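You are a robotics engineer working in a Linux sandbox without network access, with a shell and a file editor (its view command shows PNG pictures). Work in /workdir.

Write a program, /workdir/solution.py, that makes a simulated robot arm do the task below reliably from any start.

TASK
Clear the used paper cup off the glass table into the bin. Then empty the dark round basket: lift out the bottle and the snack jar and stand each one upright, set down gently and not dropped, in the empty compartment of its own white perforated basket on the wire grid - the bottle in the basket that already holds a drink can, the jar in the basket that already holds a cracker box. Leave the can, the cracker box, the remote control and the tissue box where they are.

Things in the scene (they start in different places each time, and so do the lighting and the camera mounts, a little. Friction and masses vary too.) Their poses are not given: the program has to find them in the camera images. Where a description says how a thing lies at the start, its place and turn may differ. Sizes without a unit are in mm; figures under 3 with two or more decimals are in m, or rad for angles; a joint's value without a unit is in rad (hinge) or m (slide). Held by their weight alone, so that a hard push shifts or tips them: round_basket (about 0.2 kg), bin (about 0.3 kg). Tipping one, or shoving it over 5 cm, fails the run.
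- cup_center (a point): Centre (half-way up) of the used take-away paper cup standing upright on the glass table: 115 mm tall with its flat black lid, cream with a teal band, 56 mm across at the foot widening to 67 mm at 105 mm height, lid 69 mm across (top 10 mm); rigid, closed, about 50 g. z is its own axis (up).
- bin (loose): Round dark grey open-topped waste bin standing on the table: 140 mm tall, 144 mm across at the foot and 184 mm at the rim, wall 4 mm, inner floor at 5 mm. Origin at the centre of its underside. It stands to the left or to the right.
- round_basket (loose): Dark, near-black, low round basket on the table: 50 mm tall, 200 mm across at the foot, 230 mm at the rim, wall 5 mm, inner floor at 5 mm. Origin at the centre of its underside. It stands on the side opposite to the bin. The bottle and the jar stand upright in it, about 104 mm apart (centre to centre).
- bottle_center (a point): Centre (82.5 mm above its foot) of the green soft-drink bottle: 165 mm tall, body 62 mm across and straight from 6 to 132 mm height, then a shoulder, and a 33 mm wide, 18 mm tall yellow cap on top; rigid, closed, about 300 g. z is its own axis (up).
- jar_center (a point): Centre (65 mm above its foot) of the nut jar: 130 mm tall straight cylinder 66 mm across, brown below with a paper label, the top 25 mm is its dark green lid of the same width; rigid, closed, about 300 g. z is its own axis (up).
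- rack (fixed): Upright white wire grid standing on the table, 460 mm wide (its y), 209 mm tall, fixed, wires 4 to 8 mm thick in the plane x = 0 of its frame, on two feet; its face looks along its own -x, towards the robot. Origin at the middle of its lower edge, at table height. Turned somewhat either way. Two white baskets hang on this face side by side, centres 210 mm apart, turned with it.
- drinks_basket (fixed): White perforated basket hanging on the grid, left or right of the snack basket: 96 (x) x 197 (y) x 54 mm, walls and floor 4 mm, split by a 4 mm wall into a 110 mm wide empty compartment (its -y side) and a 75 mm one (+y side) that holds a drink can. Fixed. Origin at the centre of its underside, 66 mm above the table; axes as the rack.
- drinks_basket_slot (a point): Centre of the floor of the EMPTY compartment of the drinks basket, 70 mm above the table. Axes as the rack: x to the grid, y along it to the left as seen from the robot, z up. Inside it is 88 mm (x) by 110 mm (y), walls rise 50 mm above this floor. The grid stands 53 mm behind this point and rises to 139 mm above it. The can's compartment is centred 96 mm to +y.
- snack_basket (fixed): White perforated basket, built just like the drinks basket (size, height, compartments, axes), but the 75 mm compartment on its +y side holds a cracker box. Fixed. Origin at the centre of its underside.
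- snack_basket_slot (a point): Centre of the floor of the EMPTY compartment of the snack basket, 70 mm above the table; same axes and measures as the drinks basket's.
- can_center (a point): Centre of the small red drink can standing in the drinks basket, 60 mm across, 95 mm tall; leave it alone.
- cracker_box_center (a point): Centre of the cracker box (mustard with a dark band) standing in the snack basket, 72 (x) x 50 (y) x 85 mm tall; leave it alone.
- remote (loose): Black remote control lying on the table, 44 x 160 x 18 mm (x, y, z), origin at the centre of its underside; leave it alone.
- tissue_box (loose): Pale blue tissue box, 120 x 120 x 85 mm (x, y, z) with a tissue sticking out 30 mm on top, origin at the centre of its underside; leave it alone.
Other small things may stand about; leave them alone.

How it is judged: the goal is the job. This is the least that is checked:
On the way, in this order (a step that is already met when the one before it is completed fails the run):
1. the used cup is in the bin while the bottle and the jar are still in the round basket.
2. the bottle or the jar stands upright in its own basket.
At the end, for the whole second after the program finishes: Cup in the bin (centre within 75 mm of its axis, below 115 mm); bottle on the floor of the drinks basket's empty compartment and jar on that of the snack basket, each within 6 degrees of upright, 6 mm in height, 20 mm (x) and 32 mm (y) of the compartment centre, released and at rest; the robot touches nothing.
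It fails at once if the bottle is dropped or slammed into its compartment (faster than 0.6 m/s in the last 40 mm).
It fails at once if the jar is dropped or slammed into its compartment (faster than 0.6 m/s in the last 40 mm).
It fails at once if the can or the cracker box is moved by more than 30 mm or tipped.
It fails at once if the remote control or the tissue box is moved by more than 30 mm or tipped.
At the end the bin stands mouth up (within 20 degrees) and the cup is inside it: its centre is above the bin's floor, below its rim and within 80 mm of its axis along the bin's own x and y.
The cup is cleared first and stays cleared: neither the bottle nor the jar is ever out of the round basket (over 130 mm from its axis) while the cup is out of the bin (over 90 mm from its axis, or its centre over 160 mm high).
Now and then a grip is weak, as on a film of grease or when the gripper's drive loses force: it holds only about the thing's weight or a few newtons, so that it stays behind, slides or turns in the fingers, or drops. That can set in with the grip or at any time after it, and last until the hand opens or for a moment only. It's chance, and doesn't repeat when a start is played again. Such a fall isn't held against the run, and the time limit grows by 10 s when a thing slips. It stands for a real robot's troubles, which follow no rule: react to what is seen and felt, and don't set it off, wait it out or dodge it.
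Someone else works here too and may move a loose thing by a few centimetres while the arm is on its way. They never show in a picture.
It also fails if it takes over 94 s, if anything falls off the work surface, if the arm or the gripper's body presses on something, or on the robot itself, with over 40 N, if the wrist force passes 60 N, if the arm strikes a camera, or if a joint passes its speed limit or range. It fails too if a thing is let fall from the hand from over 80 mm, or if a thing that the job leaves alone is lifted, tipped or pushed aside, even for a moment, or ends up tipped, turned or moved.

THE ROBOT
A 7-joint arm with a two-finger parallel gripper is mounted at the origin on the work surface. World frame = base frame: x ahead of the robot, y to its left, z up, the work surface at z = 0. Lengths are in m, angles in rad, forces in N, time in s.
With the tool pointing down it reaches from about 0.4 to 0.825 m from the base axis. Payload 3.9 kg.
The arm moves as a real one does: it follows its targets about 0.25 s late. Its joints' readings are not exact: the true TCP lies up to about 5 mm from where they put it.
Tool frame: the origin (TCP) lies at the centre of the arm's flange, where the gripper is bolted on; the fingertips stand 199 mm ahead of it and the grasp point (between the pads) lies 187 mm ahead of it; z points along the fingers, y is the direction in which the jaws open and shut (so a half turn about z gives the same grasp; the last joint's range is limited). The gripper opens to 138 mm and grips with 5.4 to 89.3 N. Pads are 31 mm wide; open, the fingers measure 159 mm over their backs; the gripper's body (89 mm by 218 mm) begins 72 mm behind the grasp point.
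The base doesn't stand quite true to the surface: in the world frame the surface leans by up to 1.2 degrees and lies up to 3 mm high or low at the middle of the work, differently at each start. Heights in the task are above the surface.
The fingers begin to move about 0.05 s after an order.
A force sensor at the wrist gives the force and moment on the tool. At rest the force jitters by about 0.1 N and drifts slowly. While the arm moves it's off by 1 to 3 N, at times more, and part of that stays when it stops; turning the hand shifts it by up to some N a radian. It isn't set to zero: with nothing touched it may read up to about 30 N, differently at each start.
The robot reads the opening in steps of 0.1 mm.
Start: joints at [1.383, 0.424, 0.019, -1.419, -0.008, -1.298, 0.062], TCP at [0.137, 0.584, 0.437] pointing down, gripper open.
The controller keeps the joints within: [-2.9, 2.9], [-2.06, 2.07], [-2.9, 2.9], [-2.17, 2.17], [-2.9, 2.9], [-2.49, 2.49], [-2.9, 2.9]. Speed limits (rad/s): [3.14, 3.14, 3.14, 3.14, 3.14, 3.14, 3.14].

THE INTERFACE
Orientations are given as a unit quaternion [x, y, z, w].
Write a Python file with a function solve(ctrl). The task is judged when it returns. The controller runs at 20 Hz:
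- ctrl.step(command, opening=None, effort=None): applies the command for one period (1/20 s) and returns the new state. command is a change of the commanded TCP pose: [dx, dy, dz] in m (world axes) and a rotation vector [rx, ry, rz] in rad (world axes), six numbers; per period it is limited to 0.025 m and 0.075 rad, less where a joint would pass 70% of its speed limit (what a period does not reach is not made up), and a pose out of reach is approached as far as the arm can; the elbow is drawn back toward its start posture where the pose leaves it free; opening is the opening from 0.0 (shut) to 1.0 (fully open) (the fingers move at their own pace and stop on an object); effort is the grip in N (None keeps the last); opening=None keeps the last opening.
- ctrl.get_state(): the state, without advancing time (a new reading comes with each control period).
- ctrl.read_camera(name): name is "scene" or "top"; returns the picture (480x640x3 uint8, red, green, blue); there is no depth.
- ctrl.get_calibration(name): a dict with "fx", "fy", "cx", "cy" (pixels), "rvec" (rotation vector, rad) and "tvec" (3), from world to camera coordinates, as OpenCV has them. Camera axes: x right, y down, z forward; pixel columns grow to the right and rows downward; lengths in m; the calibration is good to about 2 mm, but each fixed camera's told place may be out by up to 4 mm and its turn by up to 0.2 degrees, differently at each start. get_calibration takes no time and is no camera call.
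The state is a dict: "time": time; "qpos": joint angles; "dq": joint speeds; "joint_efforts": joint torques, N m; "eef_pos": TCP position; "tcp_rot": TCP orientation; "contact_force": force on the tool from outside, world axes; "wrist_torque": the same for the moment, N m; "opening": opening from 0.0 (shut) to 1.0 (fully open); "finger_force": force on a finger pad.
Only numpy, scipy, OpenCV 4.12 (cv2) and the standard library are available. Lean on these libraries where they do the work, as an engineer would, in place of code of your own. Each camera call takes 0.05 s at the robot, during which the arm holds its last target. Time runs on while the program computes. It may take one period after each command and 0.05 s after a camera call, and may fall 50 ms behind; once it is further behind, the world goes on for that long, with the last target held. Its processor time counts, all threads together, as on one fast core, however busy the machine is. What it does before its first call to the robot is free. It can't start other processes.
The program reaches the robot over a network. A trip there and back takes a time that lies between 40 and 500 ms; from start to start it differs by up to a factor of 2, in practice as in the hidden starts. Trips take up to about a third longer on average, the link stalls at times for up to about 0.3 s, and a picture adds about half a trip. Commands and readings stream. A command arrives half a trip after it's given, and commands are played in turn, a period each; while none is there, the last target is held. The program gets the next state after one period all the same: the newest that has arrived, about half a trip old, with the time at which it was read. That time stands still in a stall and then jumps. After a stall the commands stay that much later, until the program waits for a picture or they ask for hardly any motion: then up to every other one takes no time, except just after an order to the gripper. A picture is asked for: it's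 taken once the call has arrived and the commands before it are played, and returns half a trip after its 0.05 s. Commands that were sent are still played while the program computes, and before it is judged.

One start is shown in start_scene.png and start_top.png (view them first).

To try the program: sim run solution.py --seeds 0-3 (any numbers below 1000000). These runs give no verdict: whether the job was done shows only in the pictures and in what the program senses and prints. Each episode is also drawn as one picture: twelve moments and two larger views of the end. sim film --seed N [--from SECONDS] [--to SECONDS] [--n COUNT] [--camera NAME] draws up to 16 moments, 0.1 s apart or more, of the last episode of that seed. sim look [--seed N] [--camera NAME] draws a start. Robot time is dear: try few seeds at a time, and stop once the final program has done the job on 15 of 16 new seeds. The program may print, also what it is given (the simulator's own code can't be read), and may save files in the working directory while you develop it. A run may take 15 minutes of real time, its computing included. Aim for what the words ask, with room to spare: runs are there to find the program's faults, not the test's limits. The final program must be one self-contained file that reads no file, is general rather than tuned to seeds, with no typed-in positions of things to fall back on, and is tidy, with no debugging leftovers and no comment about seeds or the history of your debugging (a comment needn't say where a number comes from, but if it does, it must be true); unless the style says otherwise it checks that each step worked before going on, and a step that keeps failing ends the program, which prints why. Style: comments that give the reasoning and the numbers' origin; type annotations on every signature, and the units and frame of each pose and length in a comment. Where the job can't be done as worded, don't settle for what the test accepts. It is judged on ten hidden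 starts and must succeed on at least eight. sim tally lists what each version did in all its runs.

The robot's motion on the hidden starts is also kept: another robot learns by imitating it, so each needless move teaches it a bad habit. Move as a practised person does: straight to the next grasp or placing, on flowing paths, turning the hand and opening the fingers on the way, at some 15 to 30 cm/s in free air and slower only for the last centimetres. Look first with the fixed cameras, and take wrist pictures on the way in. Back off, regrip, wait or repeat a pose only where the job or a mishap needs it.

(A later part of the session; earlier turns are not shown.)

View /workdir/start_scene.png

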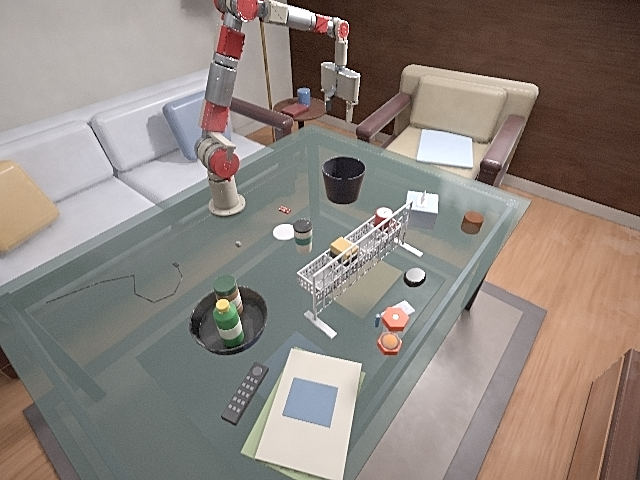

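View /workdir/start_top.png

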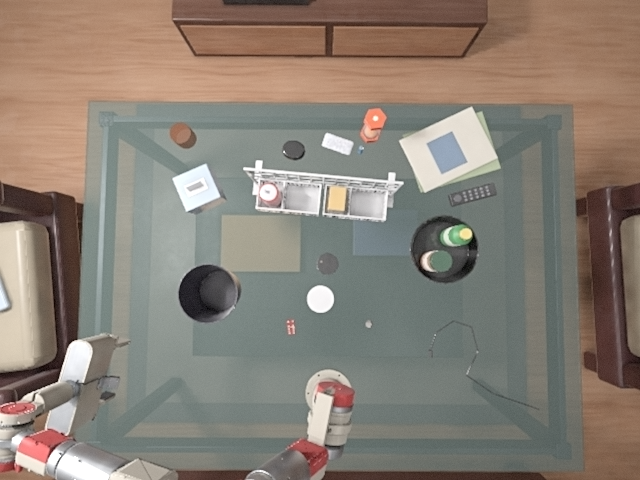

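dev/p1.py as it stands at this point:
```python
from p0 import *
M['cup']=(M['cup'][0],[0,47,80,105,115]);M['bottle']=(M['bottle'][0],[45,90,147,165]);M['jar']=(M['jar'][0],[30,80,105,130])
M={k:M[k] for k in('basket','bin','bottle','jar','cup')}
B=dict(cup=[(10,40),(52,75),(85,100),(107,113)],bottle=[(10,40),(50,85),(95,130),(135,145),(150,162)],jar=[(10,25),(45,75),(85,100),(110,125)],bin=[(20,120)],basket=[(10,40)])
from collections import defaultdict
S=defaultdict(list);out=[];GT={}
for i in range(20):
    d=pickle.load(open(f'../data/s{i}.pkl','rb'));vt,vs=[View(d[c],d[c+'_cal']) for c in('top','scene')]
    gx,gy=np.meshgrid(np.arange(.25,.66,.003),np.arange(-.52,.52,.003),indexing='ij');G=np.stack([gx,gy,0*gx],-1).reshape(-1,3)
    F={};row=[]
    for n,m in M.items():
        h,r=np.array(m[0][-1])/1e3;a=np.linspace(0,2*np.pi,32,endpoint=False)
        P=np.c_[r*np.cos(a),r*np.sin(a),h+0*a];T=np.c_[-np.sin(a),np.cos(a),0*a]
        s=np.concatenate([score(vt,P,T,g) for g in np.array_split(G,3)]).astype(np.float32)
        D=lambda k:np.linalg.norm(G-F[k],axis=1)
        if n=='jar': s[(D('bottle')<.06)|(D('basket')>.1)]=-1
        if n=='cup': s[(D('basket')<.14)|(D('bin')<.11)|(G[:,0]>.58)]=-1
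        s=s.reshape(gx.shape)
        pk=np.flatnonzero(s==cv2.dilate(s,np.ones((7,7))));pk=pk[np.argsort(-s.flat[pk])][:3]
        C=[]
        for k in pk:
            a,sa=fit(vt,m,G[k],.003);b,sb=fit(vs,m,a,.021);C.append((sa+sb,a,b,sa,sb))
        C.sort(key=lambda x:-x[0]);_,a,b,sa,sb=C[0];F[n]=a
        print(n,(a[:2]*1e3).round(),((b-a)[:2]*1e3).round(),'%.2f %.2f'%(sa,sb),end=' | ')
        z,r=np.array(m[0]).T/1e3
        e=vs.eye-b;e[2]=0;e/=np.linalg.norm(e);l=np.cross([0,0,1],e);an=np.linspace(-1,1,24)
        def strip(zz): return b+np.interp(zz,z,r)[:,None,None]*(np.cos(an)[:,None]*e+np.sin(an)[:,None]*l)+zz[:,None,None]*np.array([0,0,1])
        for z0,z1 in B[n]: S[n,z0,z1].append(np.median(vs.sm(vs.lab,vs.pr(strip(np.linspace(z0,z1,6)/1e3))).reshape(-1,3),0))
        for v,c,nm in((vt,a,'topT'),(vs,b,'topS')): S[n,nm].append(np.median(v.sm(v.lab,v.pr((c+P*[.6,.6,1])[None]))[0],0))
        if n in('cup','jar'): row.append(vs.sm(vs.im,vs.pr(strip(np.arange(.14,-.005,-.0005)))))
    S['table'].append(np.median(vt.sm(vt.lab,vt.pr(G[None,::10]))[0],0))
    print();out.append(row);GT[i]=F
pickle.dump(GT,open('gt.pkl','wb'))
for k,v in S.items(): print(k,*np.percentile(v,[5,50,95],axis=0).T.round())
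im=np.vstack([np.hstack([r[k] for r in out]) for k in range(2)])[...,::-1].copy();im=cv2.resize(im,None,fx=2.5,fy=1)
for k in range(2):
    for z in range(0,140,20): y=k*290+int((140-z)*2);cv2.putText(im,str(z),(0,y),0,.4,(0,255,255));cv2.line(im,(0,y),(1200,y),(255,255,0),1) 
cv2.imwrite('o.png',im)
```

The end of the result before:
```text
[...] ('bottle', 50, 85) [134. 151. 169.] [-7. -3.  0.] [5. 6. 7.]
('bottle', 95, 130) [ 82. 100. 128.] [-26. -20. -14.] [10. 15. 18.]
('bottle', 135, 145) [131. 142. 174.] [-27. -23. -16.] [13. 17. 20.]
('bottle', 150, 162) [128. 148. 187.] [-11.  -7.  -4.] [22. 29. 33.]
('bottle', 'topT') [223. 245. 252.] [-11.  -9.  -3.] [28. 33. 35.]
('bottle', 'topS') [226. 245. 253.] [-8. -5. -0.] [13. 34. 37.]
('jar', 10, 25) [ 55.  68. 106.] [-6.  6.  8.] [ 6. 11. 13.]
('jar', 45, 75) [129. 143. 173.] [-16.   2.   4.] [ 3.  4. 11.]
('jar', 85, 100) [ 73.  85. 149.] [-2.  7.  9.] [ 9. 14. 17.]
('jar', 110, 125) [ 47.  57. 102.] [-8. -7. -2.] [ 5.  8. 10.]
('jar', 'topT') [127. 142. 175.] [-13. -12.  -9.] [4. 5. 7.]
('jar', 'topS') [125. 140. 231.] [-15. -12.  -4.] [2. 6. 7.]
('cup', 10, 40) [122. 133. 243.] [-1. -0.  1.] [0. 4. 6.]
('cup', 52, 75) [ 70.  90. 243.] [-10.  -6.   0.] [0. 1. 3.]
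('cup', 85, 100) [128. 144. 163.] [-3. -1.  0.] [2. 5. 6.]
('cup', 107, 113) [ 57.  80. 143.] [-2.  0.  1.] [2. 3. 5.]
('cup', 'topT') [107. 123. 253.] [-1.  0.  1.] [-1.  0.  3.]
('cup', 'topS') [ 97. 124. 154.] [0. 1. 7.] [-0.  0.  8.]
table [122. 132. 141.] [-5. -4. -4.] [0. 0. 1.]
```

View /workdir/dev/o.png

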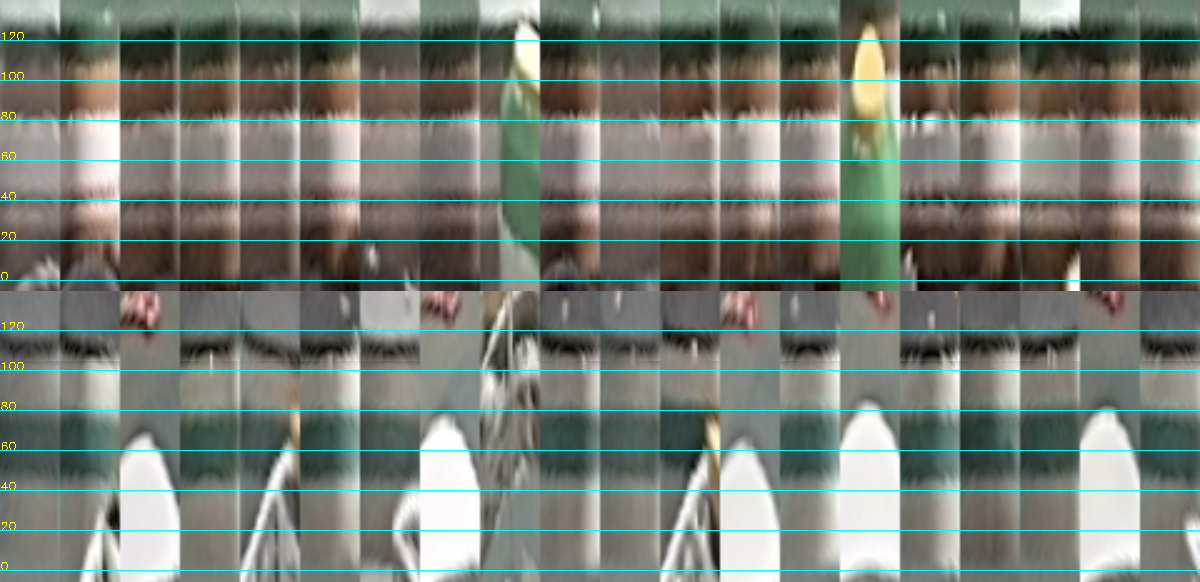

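```bash
cd /workdir; cat > dev/vis.py <<'E'
from __future__ import annotations

from dataclasses import dataclass, field, replace
from typing import Any, Callable, Iterable, Sequence

import cv2
import numpy as np
from scipy.optimize import least_squares
from scipy.spatial.transform import Rotation, Slerp

cv2.setNumThreads(1)  # all threads are charged as one core, so more only add overhead

Array = np.ndarray
UP = np.array([0.0, 0.0, 1.0])


class Failure(Exception):
    """A step that cannot be completed; the text says why."""


def heading(yaw: float) -> Array:
    """Level unit vector at `yaw` (rad) from world x."""
    return np.array([np.cos(yaw), np.sin(yaw), 0.0])


def bearing(vector: Array) -> float:
    """Angle (rad) of a world vector's level part from world x."""
    return float(np.arctan2(vector[1], vector[0]))


def level_distance(a: Array, b: Array) -> float:
    """Distance (m) between two world points as seen from above."""
    return float(np.hypot(*(a - b)[:2]))


# --------------------------------------------------------------------------- the things


@dataclass(frozen=True)
class Shape:
    """A solid of revolution. Lengths are in m, heights along its axis from its foot.

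    Colours are OpenCV 8-bit Lab with a and b centred on 0. They, and the heights of the printed
    bands, were measured in practice pictures; all other sizes are from the task.
    """

    name: str
    profile: tuple[tuple[float, float], ...]  # (height, radius)
    rings: tuple[float, ...]  # heights at which a circular edge shows
    bands: tuple[tuple[float, float, tuple[int, int, int]], ...]  # (from, to, colour) of the side
    top: tuple[int, int, int]  # colour of the top face, or of the inside of a container
    grip: float = 0.0  # height at which it is held

    @property
    def height(self) -> float:
        return self.profile[-1][0]

    @property
    def radius(self) -> float:
        return max(radius for _, radius in self.profile)


CUP = Shape("cup", ((0, .028), (.105, .0335), (.1051, .0345), (.115, .0345)), (0, .047, .080, .105, .115),
            ((.005, .042, (145, 0, 4)), (.051, .076, (90, -9, 0)), (.084, .101, (150, -1, 5)),
             (.107, .113, (75, 0, 2))), (120, 0, 0), grip=.092)
BOTTLE = Shape("bottle", ((0, .031), (.132, .031), (.147, .0165), (.165, .0165)), (.045, .090, .147, .165),
               ((.015, .040, (85, -16, 11)), (.050, .085, (160, -3, 6)), (.095, .130, (105, -21, 15)),
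                (.134, .144, (140, -23, 17)), (.150, .163, (165, -7, 30))), (240, -8, 32), grip=.112)
JAR = Shape("jar", ((0, .033), (.130, .033)), (.080, .105, .130),
            ((.010, .025, (75, 6, 11)), (.045, .075, (155, 2, 4)), (.084, .101, (95, 7, 14)),
             (.109, .126, (65, -7, 7))), (140, -12, 5), grip=.092)
BIN = Shape("bin", ((0, .072), (.140, .092)), (0, .140), ((.02, .12, (55, 2, -1)),), (60, 1, -2))
BASKET = Shape("round basket", ((0, .100), (.050, .115)), (0, .050), ((.01, .04, (65, 0, 1)),), (80, -1, 2))
COLOUR_SPREAD = np.float32([50, 5, 7])  # light changes L far more than the hue
CRACKER_COLOUR = np.float32([190, 3, 30])


@dataclass(frozen=True)
class Thing:
    """A shape at a pose: the centre of its foot (m) and its unit axis, both in the world frame."""

    shape: Shape
    foot: Array
    axis: Array = field(default_factory=UP.copy)
    score: float = 0.0  # how well the pictures matched it, at most 1

    def at(self, height: float) -> Array:
        """World point (m) on the axis, `height` (m) from the foot."""
        return self.foot + height * self.axis

    @property
    def centre(self) -> Array:
        return self.at(self.shape.height / 2)

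    @property
    def upright(self) -> bool:
        return bool(self.axis[2] > 0.9)


@dataclass(frozen=True)
class Rack:
    """The wire grid: the middle of its lower edge (m, world frame) and its turn (rad) about z."""

    origin: Array
    yaw: float

    def to_world(self, points: Any) -> Array:
        """Rack-frame points (m) in the world frame."""
        return self.origin + Rotation.from_rotvec(self.yaw * UP).apply(points)

    def to_local(self, points: Array) -> Array:
        """World points (m) in the rack frame."""
        return Rotation.from_rotvec(-self.yaw * UP).apply(points - self.origin)


# Rack-frame measures (m), from the task's sizes.
BASKET_X, BASKET_YS = -0.053, (0.105, -0.105)  # centres of the two white baskets
SLOT_Y, FILLED_Y = -0.0395, 0.057  # centres of the two compartments, from their basket's centre
SLOT_FLOOR, WALL_TOP, CRACKER_TOP, CAN_TOP, GRID_TOP = 0.070, 0.120, 0.155, 0.165, 0.209
# Solid boxes (low corner, high corner) round the baskets, their contents and the grid.
RACK_BOXES = [((-0.101, -0.204, 0.066), (0.0, 0.204, WALL_TOP)), ((-0.004, -0.23, 0.0), (0.004, 0.23, GRID_TOP))] + [
    ((-0.089, y + FILLED_Y - 0.03, SLOT_FLOOR), (-0.017, y + FILLED_Y + 0.03, CAN_TOP)) for y in BASKET_YS]


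def rack_wires() -> Array:
    """Rack-frame points (m) along the middles of the white basket rims and the grid's top rail."""
    lines = [((0, -0.226, 0.205), (0, 0.226, 0.205))]
    for y in BASKET_YS:
        lines.append(((-0.099, y - 0.0965, WALL_TOP), (-0.099, y + 0.0965, WALL_TOP)))
        lines += [((-0.099, y + wall, WALL_TOP), (-0.007, y + wall, WALL_TOP)) for wall in (-0.0965, 0.0175, 0.0965)]
    return np.vstack([np.linspace(a, b, int(np.linalg.norm(np.subtract(a, b)) / 0.012)) for a, b in lines])


# --------------------------------------------------------------------------- seeing


@dataclass(frozen=True)
class Camera:
    """Pinhole camera: intrinsic matrix (px), world-to-camera rotation, and its place (m, world frame)."""

    intrinsics: Array
    rotation: Array
    eye: Array

    @staticmethod
    def from_calibration(cal: dict[str, Any]) -> Camera:
        rotation = Rotation.from_rotvec(cal["rvec"]).as_matrix()
        intrinsics = np.array([[cal["fx"], 0, cal["cx"]], [0, cal["fy"], cal["cy"]], [0, 0, 1]])
        return Camera(intrinsics, rotation, -rotation.T @ cal["tvec"])

    def corrected(self, error: Array) -> Camera:
        """This camera shifted by error[:3] (m, world axes) and turned by error[3:] (rad)."""
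        return Camera(self.intrinsics, cv2.Rodrigues(error[3:])[0] @ self.rotation, self.eye + error[:3])

    def project(self, points: Array) -> Array:
        """Pixels of world points (m)."""
        rays = (points - self.eye) @ (self.intrinsics @ self.rotation).T
        return rays[..., :2] / rays[..., 2:]

    def project_each(self, places: Array, offsets: Array) -> Array:
        """Pixels of every offset (m, world axes) added to every place (m, world frame)."""
        matrix = self.intrinsics @ self.rotation
        a, b = np.float32(matrix @ (places - self.eye).T), np.float32(matrix @ offsets.T)
        u, v, depth = (a[i][:, None] + b[i] for i in range(3))
        return cv2.merge([u / depth, v / depth])


class View:
    """One picture, prepared for matching shapes against it."""

    def __init__(self, picture: Array, camera: Camera) -> None:
        self.camera = camera
        self.lab = cv2.cvtColor(picture, cv2.COLOR_RGB2Lab).astype(np.float32) - np.float32([0, 128, 128])
        # Edges come from the colour structure tensor, hue counted threefold: the cup's lid differs
        # from the glass in little else. They are kept as doubled-angle vectors of length below 1, so
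        # that a shape scores by how much of its outline is there and clutter averages out to 0.
        smooth = cv2.GaussianBlur(self.lab * np.float32([1, 3, 3]), (0, 0), 0.7)
        gx, gy = cv2.Sobel(smooth, -1, 1, 0, scale=1 / 8), cv2.Sobel(smooth, -1, 0, 1, scale=1 / 8)
        xx, yy, xy = (cv2.transform(p, np.ones((1, 3), np.float32)) for p in (gx * gx, gy * gy, gx * gy))
        norm = xx + yy + 8 * np.sqrt(xx + yy) + 4
        self.edges = cv2.merge([(xx - yy) / norm, 2 * xy / norm])
        self.clear = np.ones(picture.shape[:2], np.float32)  # 0 where a known obstacle is in the way

    def sample(self, layer: Array, places: Array, offsets: Array) -> Array:
        """Values of an image layer at every place + offset (m, world)."""
        return cv2.remap(layer, self.camera.project_each(places, offsets), None, cv2.INTER_LINEAR)

    def hide(self, points: Array) -> None:
        """Ignore the part of the picture covered by the hull of these world points (m)."""
        cv2.fillConvexPoly(self.clear, cv2.convexHull(np.int32(np.round(self.camera.project(points)))), 0)

    def match(self, thing: Thing, feet: Array) -> Array:
        """Score of the thing with its foot at each of `feet` (m, world frame, all near thing.foot)."""
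        outline, tangents, surface, colours, areas = appearance(thing, self.camera.eye)
        along = self.camera.project(thing.foot + outline + 0.002 * tangents) - self.camera.project(thing.foot + outline)
        angle = np.float32(2 * np.arctan2(along[:, 1], along[:, 0]))
        edges = self.sample(self.edges, feet, outline)
        on_edge = -edges[..., 0] * np.cos(angle) - edges[..., 1] * np.sin(angle)
        in_colour = colour_match(self.sample(self.lab, feet, surface), colours)
        score = np.zeros(len(feet))
        for values, points, weights in ((on_edge, outline, np.ones(len(outline))), (in_colour, surface, areas)):
            clear = self.sample(self.clear, feet, points)
            # A hidden part counts half against a match, lest a mostly hidden place win by chance.
            score += (values * clear) @ weights / ((clear + 1) @ weights)
        return score


def colour_match(lab: Array, wanted: Array) -> Array:
    """Likeness, 0 to 1, of Lab colours."""
    return 1 / (1 + ((lab - wanted) / COLOUR_SPREAD) ** 2 @ np.float32([0.5, 0.5, 0.5]))


def appearance(thing: Thing, eye: Array) -> tuple[Array, Array, Array, Array, Array]:
    """What of a thing shows from `eye` (m, world frame).

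    Returns outline points and their tangents, then surface points with their colours and
    apparent areas. Points are offsets (m, world axes) from the thing's foot.
    """
    shape = thing.shape
    heights, radii = np.array(shape.profile).T
    eye_height = (eye - thing.foot) @ thing.axis
    toward = eye - thing.at(eye_height)
    eye_radius = np.linalg.norm(toward)
    frame = np.array([toward / eye_radius, np.cross(thing.axis, toward / eye_radius), thing.axis])

    def polar(radius: Any, angle: Any, height: Any) -> Array:
        parts = np.broadcast_arrays(radius * np.cos(angle), radius * np.sin(angle), height)
        return np.stack(parts, -1).reshape(-1, 3) @ frame

    def side(height: Array) -> tuple[Array, Array, Array]:
        """Radius, slope, and the cosine of the angle from the eye's side at which it turns away."""
        radius = np.interp(height, heights, radii)
        slope = (np.interp(height + 1e-5, heights, radii) - radius) / 1e-5
        return radius, slope, (radius + slope * (eye_height - height)) / eye_radius

    levels = np.arange(0.004, shape.height, 0.009)
    levels = levels[np.abs(side(levels)[2]) < 1]
    radius, slope, limit = side(levels)
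    limbs = np.arccos(limit) * np.array([[1], [-1]])
    outline, tangents = [polar(radius, limbs, levels)], [polar(slope, limbs, 1.0)]
    for height in shape.rings:
        radius = np.interp(height, heights, radii)
        angles = np.linspace(0, 2 * np.pi, min(36, int(radius * 900)), endpoint=False)
        if not height == shape.height < eye_height:
            angles = angles[eye_radius * np.cos(angles) > 1.5 * radius + 0.02]  # the plainly visible arc
        outline.append(polar(radius, angles, height))
        tangents.append(polar(1.0, angles + np.pi / 2, 0.0))

    surface, colours, areas = [], [], []
    angles = np.linspace(-1, 1, 5)
    for low, high, colour in shape.bands:
        levels = np.linspace(low, high, 2)[:, None]
        radius, _, limit = side(levels)
        surface.append(polar(radius, angles, levels))
        colours += [colour] * 10
        areas.append((np.maximum(np.cos(angles) - limit, 0) * eye_radius * radius * (high - low) / 5).ravel())
    surface.append(polar(radii[-1] * np.array([[0.4], [0.8]]), np.arange(8) * np.pi / 4, shape.height))
    colours += [shape.top] * 16
    areas.append(np.full(16, max(eye_height - shape.height, 0) * np.pi * radii[-1] ** 2 / 16))
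    return np.vstack(outline), np.vstack(tangents), np.vstack(surface), np.float32(colours), np.concatenate(areas)


def square(reach: float, step: float) -> Array:
    """Level offsets (m) on a square grid out to +-reach (m)."""
    ticks = np.arange(-round(reach / step), round(reach / step) + 1) * step
    return np.stack(np.meshgrid(ticks, ticks, [0.0]), -1).reshape(-1, 3)


def best_shift(views: Sequence[View], thing: Thing, shifts: Array) -> Thing:
    """The thing moved by whichever of `shifts` (m, world axes) suits the views best."""
    scores = np.mean([view.match(thing, thing.foot + shifts) for view in views], axis=0)
    return replace(thing, foot=thing.foot + shifts[scores.argmax()], score=float(scores.max()))


def fit(views: Sequence[View], thing: Thing, reach: float) -> Thing:
    """The thing slid level to its best match within `reach` (m): by about a pixel, then finely."""
    return best_shift(views, best_shift(views, thing, square(reach, 0.004)), square(0.0035, 0.0007))


# The searched part of the table (m, world frame) is the arm's reach ahead of the base. It is cut into
# tiles small enough for a thing to look the same all over one.
TILE = 0.14
TILES = np.array([(x, y, 0.0) for x in np.arange(0.21, 0.8, TILE) for y in np.arange(-0.56, 0.6, TILE)
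                  if 0.25 < np.hypot(x, y) < 0.85])


def candidates(top: View, guesses: Iterable[Thing], step: float, count: int) -> list[Thing]:
    """The `count` best matches in the top view, one for each guess's tile, on a grid of `step` (m)."""
    shifts = square(TILE / 2, step)
    return sorted((best_shift([top], guess, shifts) for guess in guesses), key=lambda t: -t.score)[:count]


def find_rack(top: View, scene: View) -> tuple[Rack, Rack]:
    """The rack as each view places it, by laying its wires on thin bright lines."""
    wires = rack_wires()

    def slide(view: View, ridges: Array, origins: Array, yaws: Array) -> Rack:
        scores = np.array([view.sample(ridges, origins, Rack(np.zeros(3), yaw).to_world(wires)).mean(1) for yaw in yaws])
        i, j = np.unravel_index(scores.argmax(), scores.shape)
        return Rack(origins[j], float(yaws[i]))

    top_ridges, scene_ridges = (cv2.morphologyEx(v.lab[..., 0], cv2.MORPH_TOPHAT, np.ones((5, 5))) for v in (top, scene))
    # The two baskets' empty floors and the cracker box are no lines, so the search starts wide and blurred.
    origins = (TILES[:, None] + square(TILE / 2 - 0.01, 0.02)).reshape(-1, 3)
    rack = slide(top, cv2.GaussianBlur(top_ridges, (0, 0), 3), origins, np.radians(np.arange(-36, 37, 6)))
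    rack = slide(top, cv2.GaussianBlur(top_ridges, (0, 0), 1), rack.origin + square(0.04, 0.004),
                 rack.yaw + np.radians(np.arange(-8, 8.1, 1)))
    fine = np.radians(np.arange(-1, 1.1, 0.25))
    rack = slide(top, top_ridges, rack.origin + square(0.004, 0.0008), rack.yaw + fine)
    aside = slide(scene, cv2.GaussianBlur(scene_ridges, (0, 0), 0.7), rack.origin + square(0.02, 0.002), rack.yaw + 2 * fine)
    return rack, slide(scene, scene_ridges, aside.origin + square(0.002, 0.0007), aside.yaw + fine / 2)


TABLE_MIDDLE = np.array([0.5, 0.0, 0.0])  # m, world frame: about which the surface leans


def table_height(plane: Array, points: Array) -> Array:
    """World z (m) of the surface under world points; plane = (slope in x, slope in y, height in m)."""
    return (points - TABLE_MIDDLE)[..., :2] @ plane[:2] + plane[2]


def adjust(cameras: Sequence[Camera], sightings: Array) -> tuple[list[Camera], Array]:
    """Correct both cameras and find the surface's plane, so that the views agree.

    sightings[i, k] is where camera i places landmark k (m, world frame), taking the surface as z = 0.
    """
    pixels = [camera.project(points) for camera, points in zip(cameras, sightings)]
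    # Standard deviations: about half the task's bounds on a camera's place and turn and on the surface.
    spread = np.array(([0.0025] * 3 + [0.0018] * 3) * 2 + [0.009, 0.009, 0.002])

    def residuals(x: Array) -> Array:
        errors, points = x[:15] * spread, sightings[0].copy()
        points[:, :2] += 0.003 * x[15:].reshape(-1, 2)
        points[:, 2] += table_height(errors[12:], points)
        misses = [cameras[i].corrected(errors[6 * i:6 * i + 6]).project(points) - pixels[i] for i in (0, 1)]
        return np.concatenate([x[:15] * 0.3, np.ravel(misses) / 0.4 * 0.3])

    errors = least_squares(residuals, np.zeros(15 + 2 * sightings.shape[1]), loss="soft_l1", f_scale=0.6,
                           ftol=1e-3).x[:15] * spread
    return [cameras[i].corrected(errors[6 * i:6 * i + 6]) for i in (0, 1)], errors[12:]
E
cat > dev/t1.py <<'E'
from vis import *
import pickle,time,itertools
GT=pickle.load(open('gt.pkl','rb'));ims=[]
def corners(b): return np.array(list(itertools.product(*zip(*b))))
for i in range(20):
    d=pickle.load(open(f'../data/s{i}.pkl','rb'));t0=time.time()
    V=top,sc=[View(d[c],Camera.from_calibration(d[c+'_cal'])) for c in('top','scene')]
    r,r2=find_rack(top,sc);t1=time.time()
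    for b in RACK_BOXES[:1]+RACK_BOXES[2:]: top.hide(r.to_world(corners(b)));sc.hide(r2.to_world(corners(b)))
    F={}
    for sh in(BASKET,BIN,BOTTLE,JAR,CUP):
        tiles=TILES if sh not in(BOTTLE,JAR) else [F[BASKET][0].foot]
        C=candidates(top,[Thing(sh,t) for t in tiles],.007,3)
        C=[fit([top],c,.004) for c in C];C=[(c,fit([sc],c,.024)) for c in C];C.sort(key=lambda p:-p[0].score-p[1].score);F[sh]=C[0]
        o=[c for c in C if level_distance(c[0].foot,C[0][0].foot)>.02]
        F[sh]+=(o[0][0].score+o[0][1].score if o else 0,)
    t2=time.time()
    S=np.array([[F[s][k].at(s.height*.8) for s in F]+[(r,r2)[k].to_world([-.05,0,.15])] for k in(0,1)])
    cams,pl=adjust([top.camera,sc.camera],S);t3=time.time()
    top.camera,sc.camera=cams
    print(i,'%.2f %.2f %.2f'%(t1-t0,t2-t1,t3-t2),'plane',(pl*1e3).round(),'rack',(r.origin[:2]*1e3).round(),((r2.origin-r.origin)[:2]*1e3).round(),np.degrees([r.yaw,r2.yaw]).round(1),end=' ')
    for s,(a,b,o) in F.items():
        f=a.foot.copy();f[2]=table_height(pl,f);a2=fit([top],replace(a,foot=f),.008);b2=fit([sc],a2,.008)
        print(s.name[:3],(a2.foot[:2]*1e3).round(),((b2.foot-a2.foot)[:2]*1e3).round(),'%.2f %.2f/%.2f'%(a.score,b.score,o),end='|')
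    print()
    row=[]
    for k,c in enumerate(('top','scene')):
        cam=Camera.from_calibration(d[c+'_cal']);im=cv2.resize(d[c][...,::-1],None,fx=2,fy=2,interpolation=cv2.INTER_CUBIC)
        P=[(r,r2)[k].to_world(rack_wires())]+[F[s][k].foot+appearance(F[s][k],cam.eye)[0] for s in F]
        for u in cam.project(np.vstack(P)): im[int(u[1]*2+1),int(u[0]*2+1)]=(255,0,255);im[int(u[1]*2+1),int(u[0]*2)]=(255,0,255)
        row.append(im[300:660,340:980] if k==0 else im[300:700,340:980])
    ims.append(np.vstack(row))
cv2.imwrite('o.png',np.vstack([np.hstack([ims[k] for k in ks]) for ks in((2,8,12),(10,14,18))]))
E
cd dev; python3 t1.py
```

View /workdir/dev/o.png

```text
0 0.23 0.38 0.02 plane [-8.  7.  1.] rack [701.  98.] [-13.   5.] [1.8 2.2] rou [387. 370.] [ 3. -1.] 0.58 0.55/0.86|bin [ 494. -288.] [-1.  1.] 0.74 0.79/0.77|bot [337. 357.] [-2.  3.] 0.61 0.60/0.00|jar [436. 392.] [-5.  7.] 0.64 0.53/0.00|cup [ 533. -104.] [1. 1.] 0.74 0.67/0.97|
1 0.13 0.38 0.01 plane [-12.  -5.  -1.] rack [709.  53.] [  5. -11.] [8.2 8.1] rou [ 458. -297.] [ 2. -3.] 0.60 0.52/0.85|bin [358. 281.] [-3. -1.] 0.72 0.69/0.78|bot [ 413. -277.] [-2.  2.] 0.62 0.47/0.00|jar [ 505. -322.] [-1.  1.] 0.71 0.68/0.00|cup [540.  39.] [3. 1.] 0.70 0.64/0.86|
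2 0.10 0.39 0.02 plane [-12.   8.   1.] rack [720.  32.] [-7.  1.] [-3.2 -2.6] rou [459. 288.] [ 2. -1.] 0.61 0.50/0.88|bin [ 330. -354.] [1. 3.] 0.69 0.66/0.87|bot [509. 314.] [-5.  3.] 0.63 0.65/0.00|jar [412. 271.] [-1.  3.] 0.69 0.67/0.00|cup [533. -43.] [1. 0.] 0.66 0.60/0.98|
3 0.12 0.41 0.01 plane [-0.  4.  0.] rack [696.  65.] [-1.  1.] [6.8 6.9] rou [ 442. -359.] [ 3. -1.] 0.60 0.53/0.85|bin [441. 160.] [-3.  1.] 0.73 0.68/0.70|bot [ 448. -413.] [-1.  3.] 0.60 0.63/0.00|jar [ 434. -306.] [-3.  1.] 0.72 0.68/0.00|cup [491. -42.] [ 3. -1.] 0.67 0.67/0.93|
4 0.10 0.41 0.02 plane [-16.   1.   1.] rack [706.  65.] [-4.  5.] [-0.2  0.1] rou [356. 307.] [2. 0.] 0.57 0.56/0.89|bin [ 362. -287.] [-1.  2.] 0.73 0.79/0.83|bot [409. 335.] [-3.  1.] 0.64 0.58/0.00|jar [311. 292.] [-3.  4.] 0.68 0.63/0.00|cup [538.  61.] [ 1. -1.] 0.70 0.55/1.01|
5 0.11 0.41 0.02 plane [-9.  9. -0.] rack [711.  -1.] [ 0. -3.] [2.8 3.8] rou [ 423. -384.] [ 1. -5.] 0.57 0.50/0.81|bin [347. 272.] [-10.  -6.] 0.74 0.73/0.78|bot [ 399. -432.] [1. 1.] 0.60 0.62/0.00|jar [ 461. -347.] [0. 2.] 0.71 0.69/0.00|cup [503.  20.] [3. 1.] 0.70 0.67/1.00|
6 0.10 0.40 0.01 plane [-8.  6.  1.] rack [695.  86.] [0. 3.] [4.5 4.8] rou [495. 322.] [ 3. -3.] 0.66 0.38/0.92|bin [ 410. -303.] [0. 2.] 0.73 0.78/0.77|bot [520. 374.] [-4.  3.] 0.61 0.43/0.00|jar [469. 276.] [-1.  5.] 0.60 0.52/0.00|cup [532. -36.] [-1. -1.] 0.70 0.57/0.99|
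7 0.12 0.39 0.01 plane [2. 4. 1.] rack [710. -11.] [-3.  5.] [-8.2 -7.5] rou [ 440. -351.] [ 3. -1.] 0.57 0.55/1.00|bin [426. 329.] [ 4. -9.] 0.70 0.76/0.80|bot [ 398. -386.] [0. 2.] 0.64 0.62/0.00|jar [ 478. -318.] [-1.  2.] 0.70 0.69/0.00|cup [547. -11.] [-3.  4.] 0.67 0.49/0.94|
8 0.13 0.39 0.02 plane [-7.  0. -1.] rack [632. -63.] [ 7. -3.] [-8.2 -8.8] rou [517. 353.] [ 3. -1.] 0.57 0.52/0.94|bin [ 351. -378.] [-1.  2.] 0.70 0.75/1.26|bot [551. 320.] [-1. -1.] 0.63 0.43/0.00|jar [478. 397.] [-2.  2.] 0.68 0.34/0.00|cup [458. -70.] [-1. -1.] 0.66 0.54/0.87|
9 0.11 0.40 0.01 plane [ -8. -10.   1.] rack [715.  58.] [-7.  0.] [6.8 6.4] rou [ 454. -283.] [ 2. -3.] 0.59 0.57/0.83|bin [454. 232.] [-8.  7.] 0.74 0.70/1.19|bot [ 418. -244.] [-3.  3.] 0.63 0.51/0.00|jar [ 495. -320.] [-4.  3.] 0.68 0.68/0.00|cup [480.  -8.] [4. 1.] 0.67 0.67/1.04|
10 0.12 0.40 0.02 plane [-16.   5.   1.] rack [714.  17.] [1. 3.] [0.  0.8] rou [528. 242.] [ 9. -3.] 0.60 0.36/0.95|bin [ 351. -419.] [-2.  2.] 0.70 0.75/0.70|bot [577. 274.] [-5.  4.] 0.58 0.32/0.00|jar [491. 215.] [-6.  3.] 0.64 0.60/0.00|cup [ 503. -151.] [ 2. -1.] 0.67 0.69/1.01|
11 0.09 0.42 0.01 plane [ 5. -3.  0.] rack [681.  44.] [ 3. 10.] [-2.2 -2.9] rou [501. 383.] [-7.  3.] 0.57 0.40/0.87|bin [ 419. -354.] [0. 1.] 0.72 0.70/0.00|bot [552. 404.] [-1. -5.] 0.61 0.53/0.00|jar [450. 376.] [1. 1.] 0.59 0.66/0.00|cup [508.  58.] [ 1. -7.] 0.72 0.58/1.01|
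12 0.11 0.41 0.02 plane [ 13. -19.  -0.] rack [698.  33.] [ 3. -2.] [-7.5 -8.1] rou [ 495. -294.] [-3. -5.] 0.63 0.48/0.88|bin [332. 363.] [-1.  4.] 0.67 0.68/0.84|bot [ 459. -336.] [-1.  1.] 0.63 0.63/0.00|jar [ 533. -258.] [-3.  3.] 0.73 0.72/0.00|cup [535.  67.] [-1.  1.] 0.69 0.55/1.03|
13 0.10 0.41 0.01 plane [-12.  -1.   1.] rack [680.  30.] [-3. -4.] [4.  4.4] rou [ 374. -284.] [ 3. -5.] 0.61 0.51/0.87|bin [443. 219.] [-5.  3.] 0.69 0.69/0.00|bot [ 350. -335.] [-2.  3.] 0.63 0.65/0.00|jar [ 405. -243.] [-3.  3.] 0.70 0.68/0.00|cup [459.  41.] [ 5. -1.] 0.65 0.69/1.01|
14 0.12 0.40 0.02 plane [  6. -14.   0.] rack [700. -16.] [-2.  1.] [3.  2.8] rou [ 514. -279.] [ 3. -3.] 0.58 0.55/0.89|bin [386. 295.] [1. 0.] 0.66 0.72/1.23|bot [ 559. -308.] [-1.  3.] 0.64 0.60/0.00|jar [ 473. -245.] [-3. -2.] 0.69 0.48/0.00|cup [531.  18.] [-1.  2.] 0.68 0.56/0.98|
15 0.12 0.33 0.01 plane [16. 16.  0.] rack [718. -18.] [ 4. -6.] [4.5 4.8] rou [438. 282.] [ 7. -2.] 0.57 0.41/0.80|bin [ 473. -227.] [1. 0.] 0.64 0.68/0.79|bot [489. 296.] [-2.  0.] 0.63 0.57/0.00|jar [392. 269.] [-3.  5.] 0.67 0.58/0.00|cup [795. 118.] [0. 5.] 0.56 0.35/0.90|
16 0.09 0.30 0.01 plane [-7. -9.  1.] rack [680.  67.] [2. 6.] [-6.  -6.2] rou [ 334. -317.] [ 1. -3.] 0.63 0.51/0.98|bin [368. 315.] [0. 1.] 0.69 0.69/1.21|bot [ 312. -366.] [-1.  2.] 0.62 0.62/0.00|jar [ 364. -272.] [-3.  3.] 0.71 0.64/0.00|cup [ 487. -105.] [ 3. -1.] 0.70 0.67/1.01|
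17 0.09 0.37 0.02 plane [-15.   9.  -1.] rack [648.  44.] [ 6. -6.] [7.3 7.6] rou [393. 301.] [ 3. -4.] 0.65 0.39/0.87|bin [ 330. -365.] [-1.  1.] 0.67 0.68/0.76|bot [371. 254.] [-3.  1.] 0.62 0.62/0.00|jar [413. 352.] [-5.  5.] 0.56 0.58/0.00|cup [ 402. -210.] [5. 0.] 0.63 0.69/0.99|
18 0.11 0.41 0.01 plane [ 1. -2.  0.] rack [707. 117.] [1. 3.] [7.3 7. ] rou [ 430. -373.] [ 7. -3.] 0.57 0.53/0.93|bin [447. 321.] [-6. -5.] 0.74 0.75/1.29|bot [ 485. -364.] [-2.  1.] 0.63 0.64/0.00|jar [ 381. -387.] [-2.  1.] 0.72 0.66/0.00|cup [519.  89.] [ 3. -1.] 0.67 0.64/1.04|
19 0.12 0.38 0.02 plane [ 3. -2.  1.] rack [668.  69.] [-7.  0.] [5. 5.] rou [ 412. -388.] [ 1. -4.] 0.53 0.52/0.88|bin [292. 333.] [-7. -5.] 0.66 0.73/0.00|bot [ 462. -379.] [-1.  1.] 0.63 0.66/0.00|jar [ 362. -404.] [-2.  1.] 0.69 0.68/0.00|cup [490. -69.] [ 1. -1.] 0.69 0.67/0.98|
```

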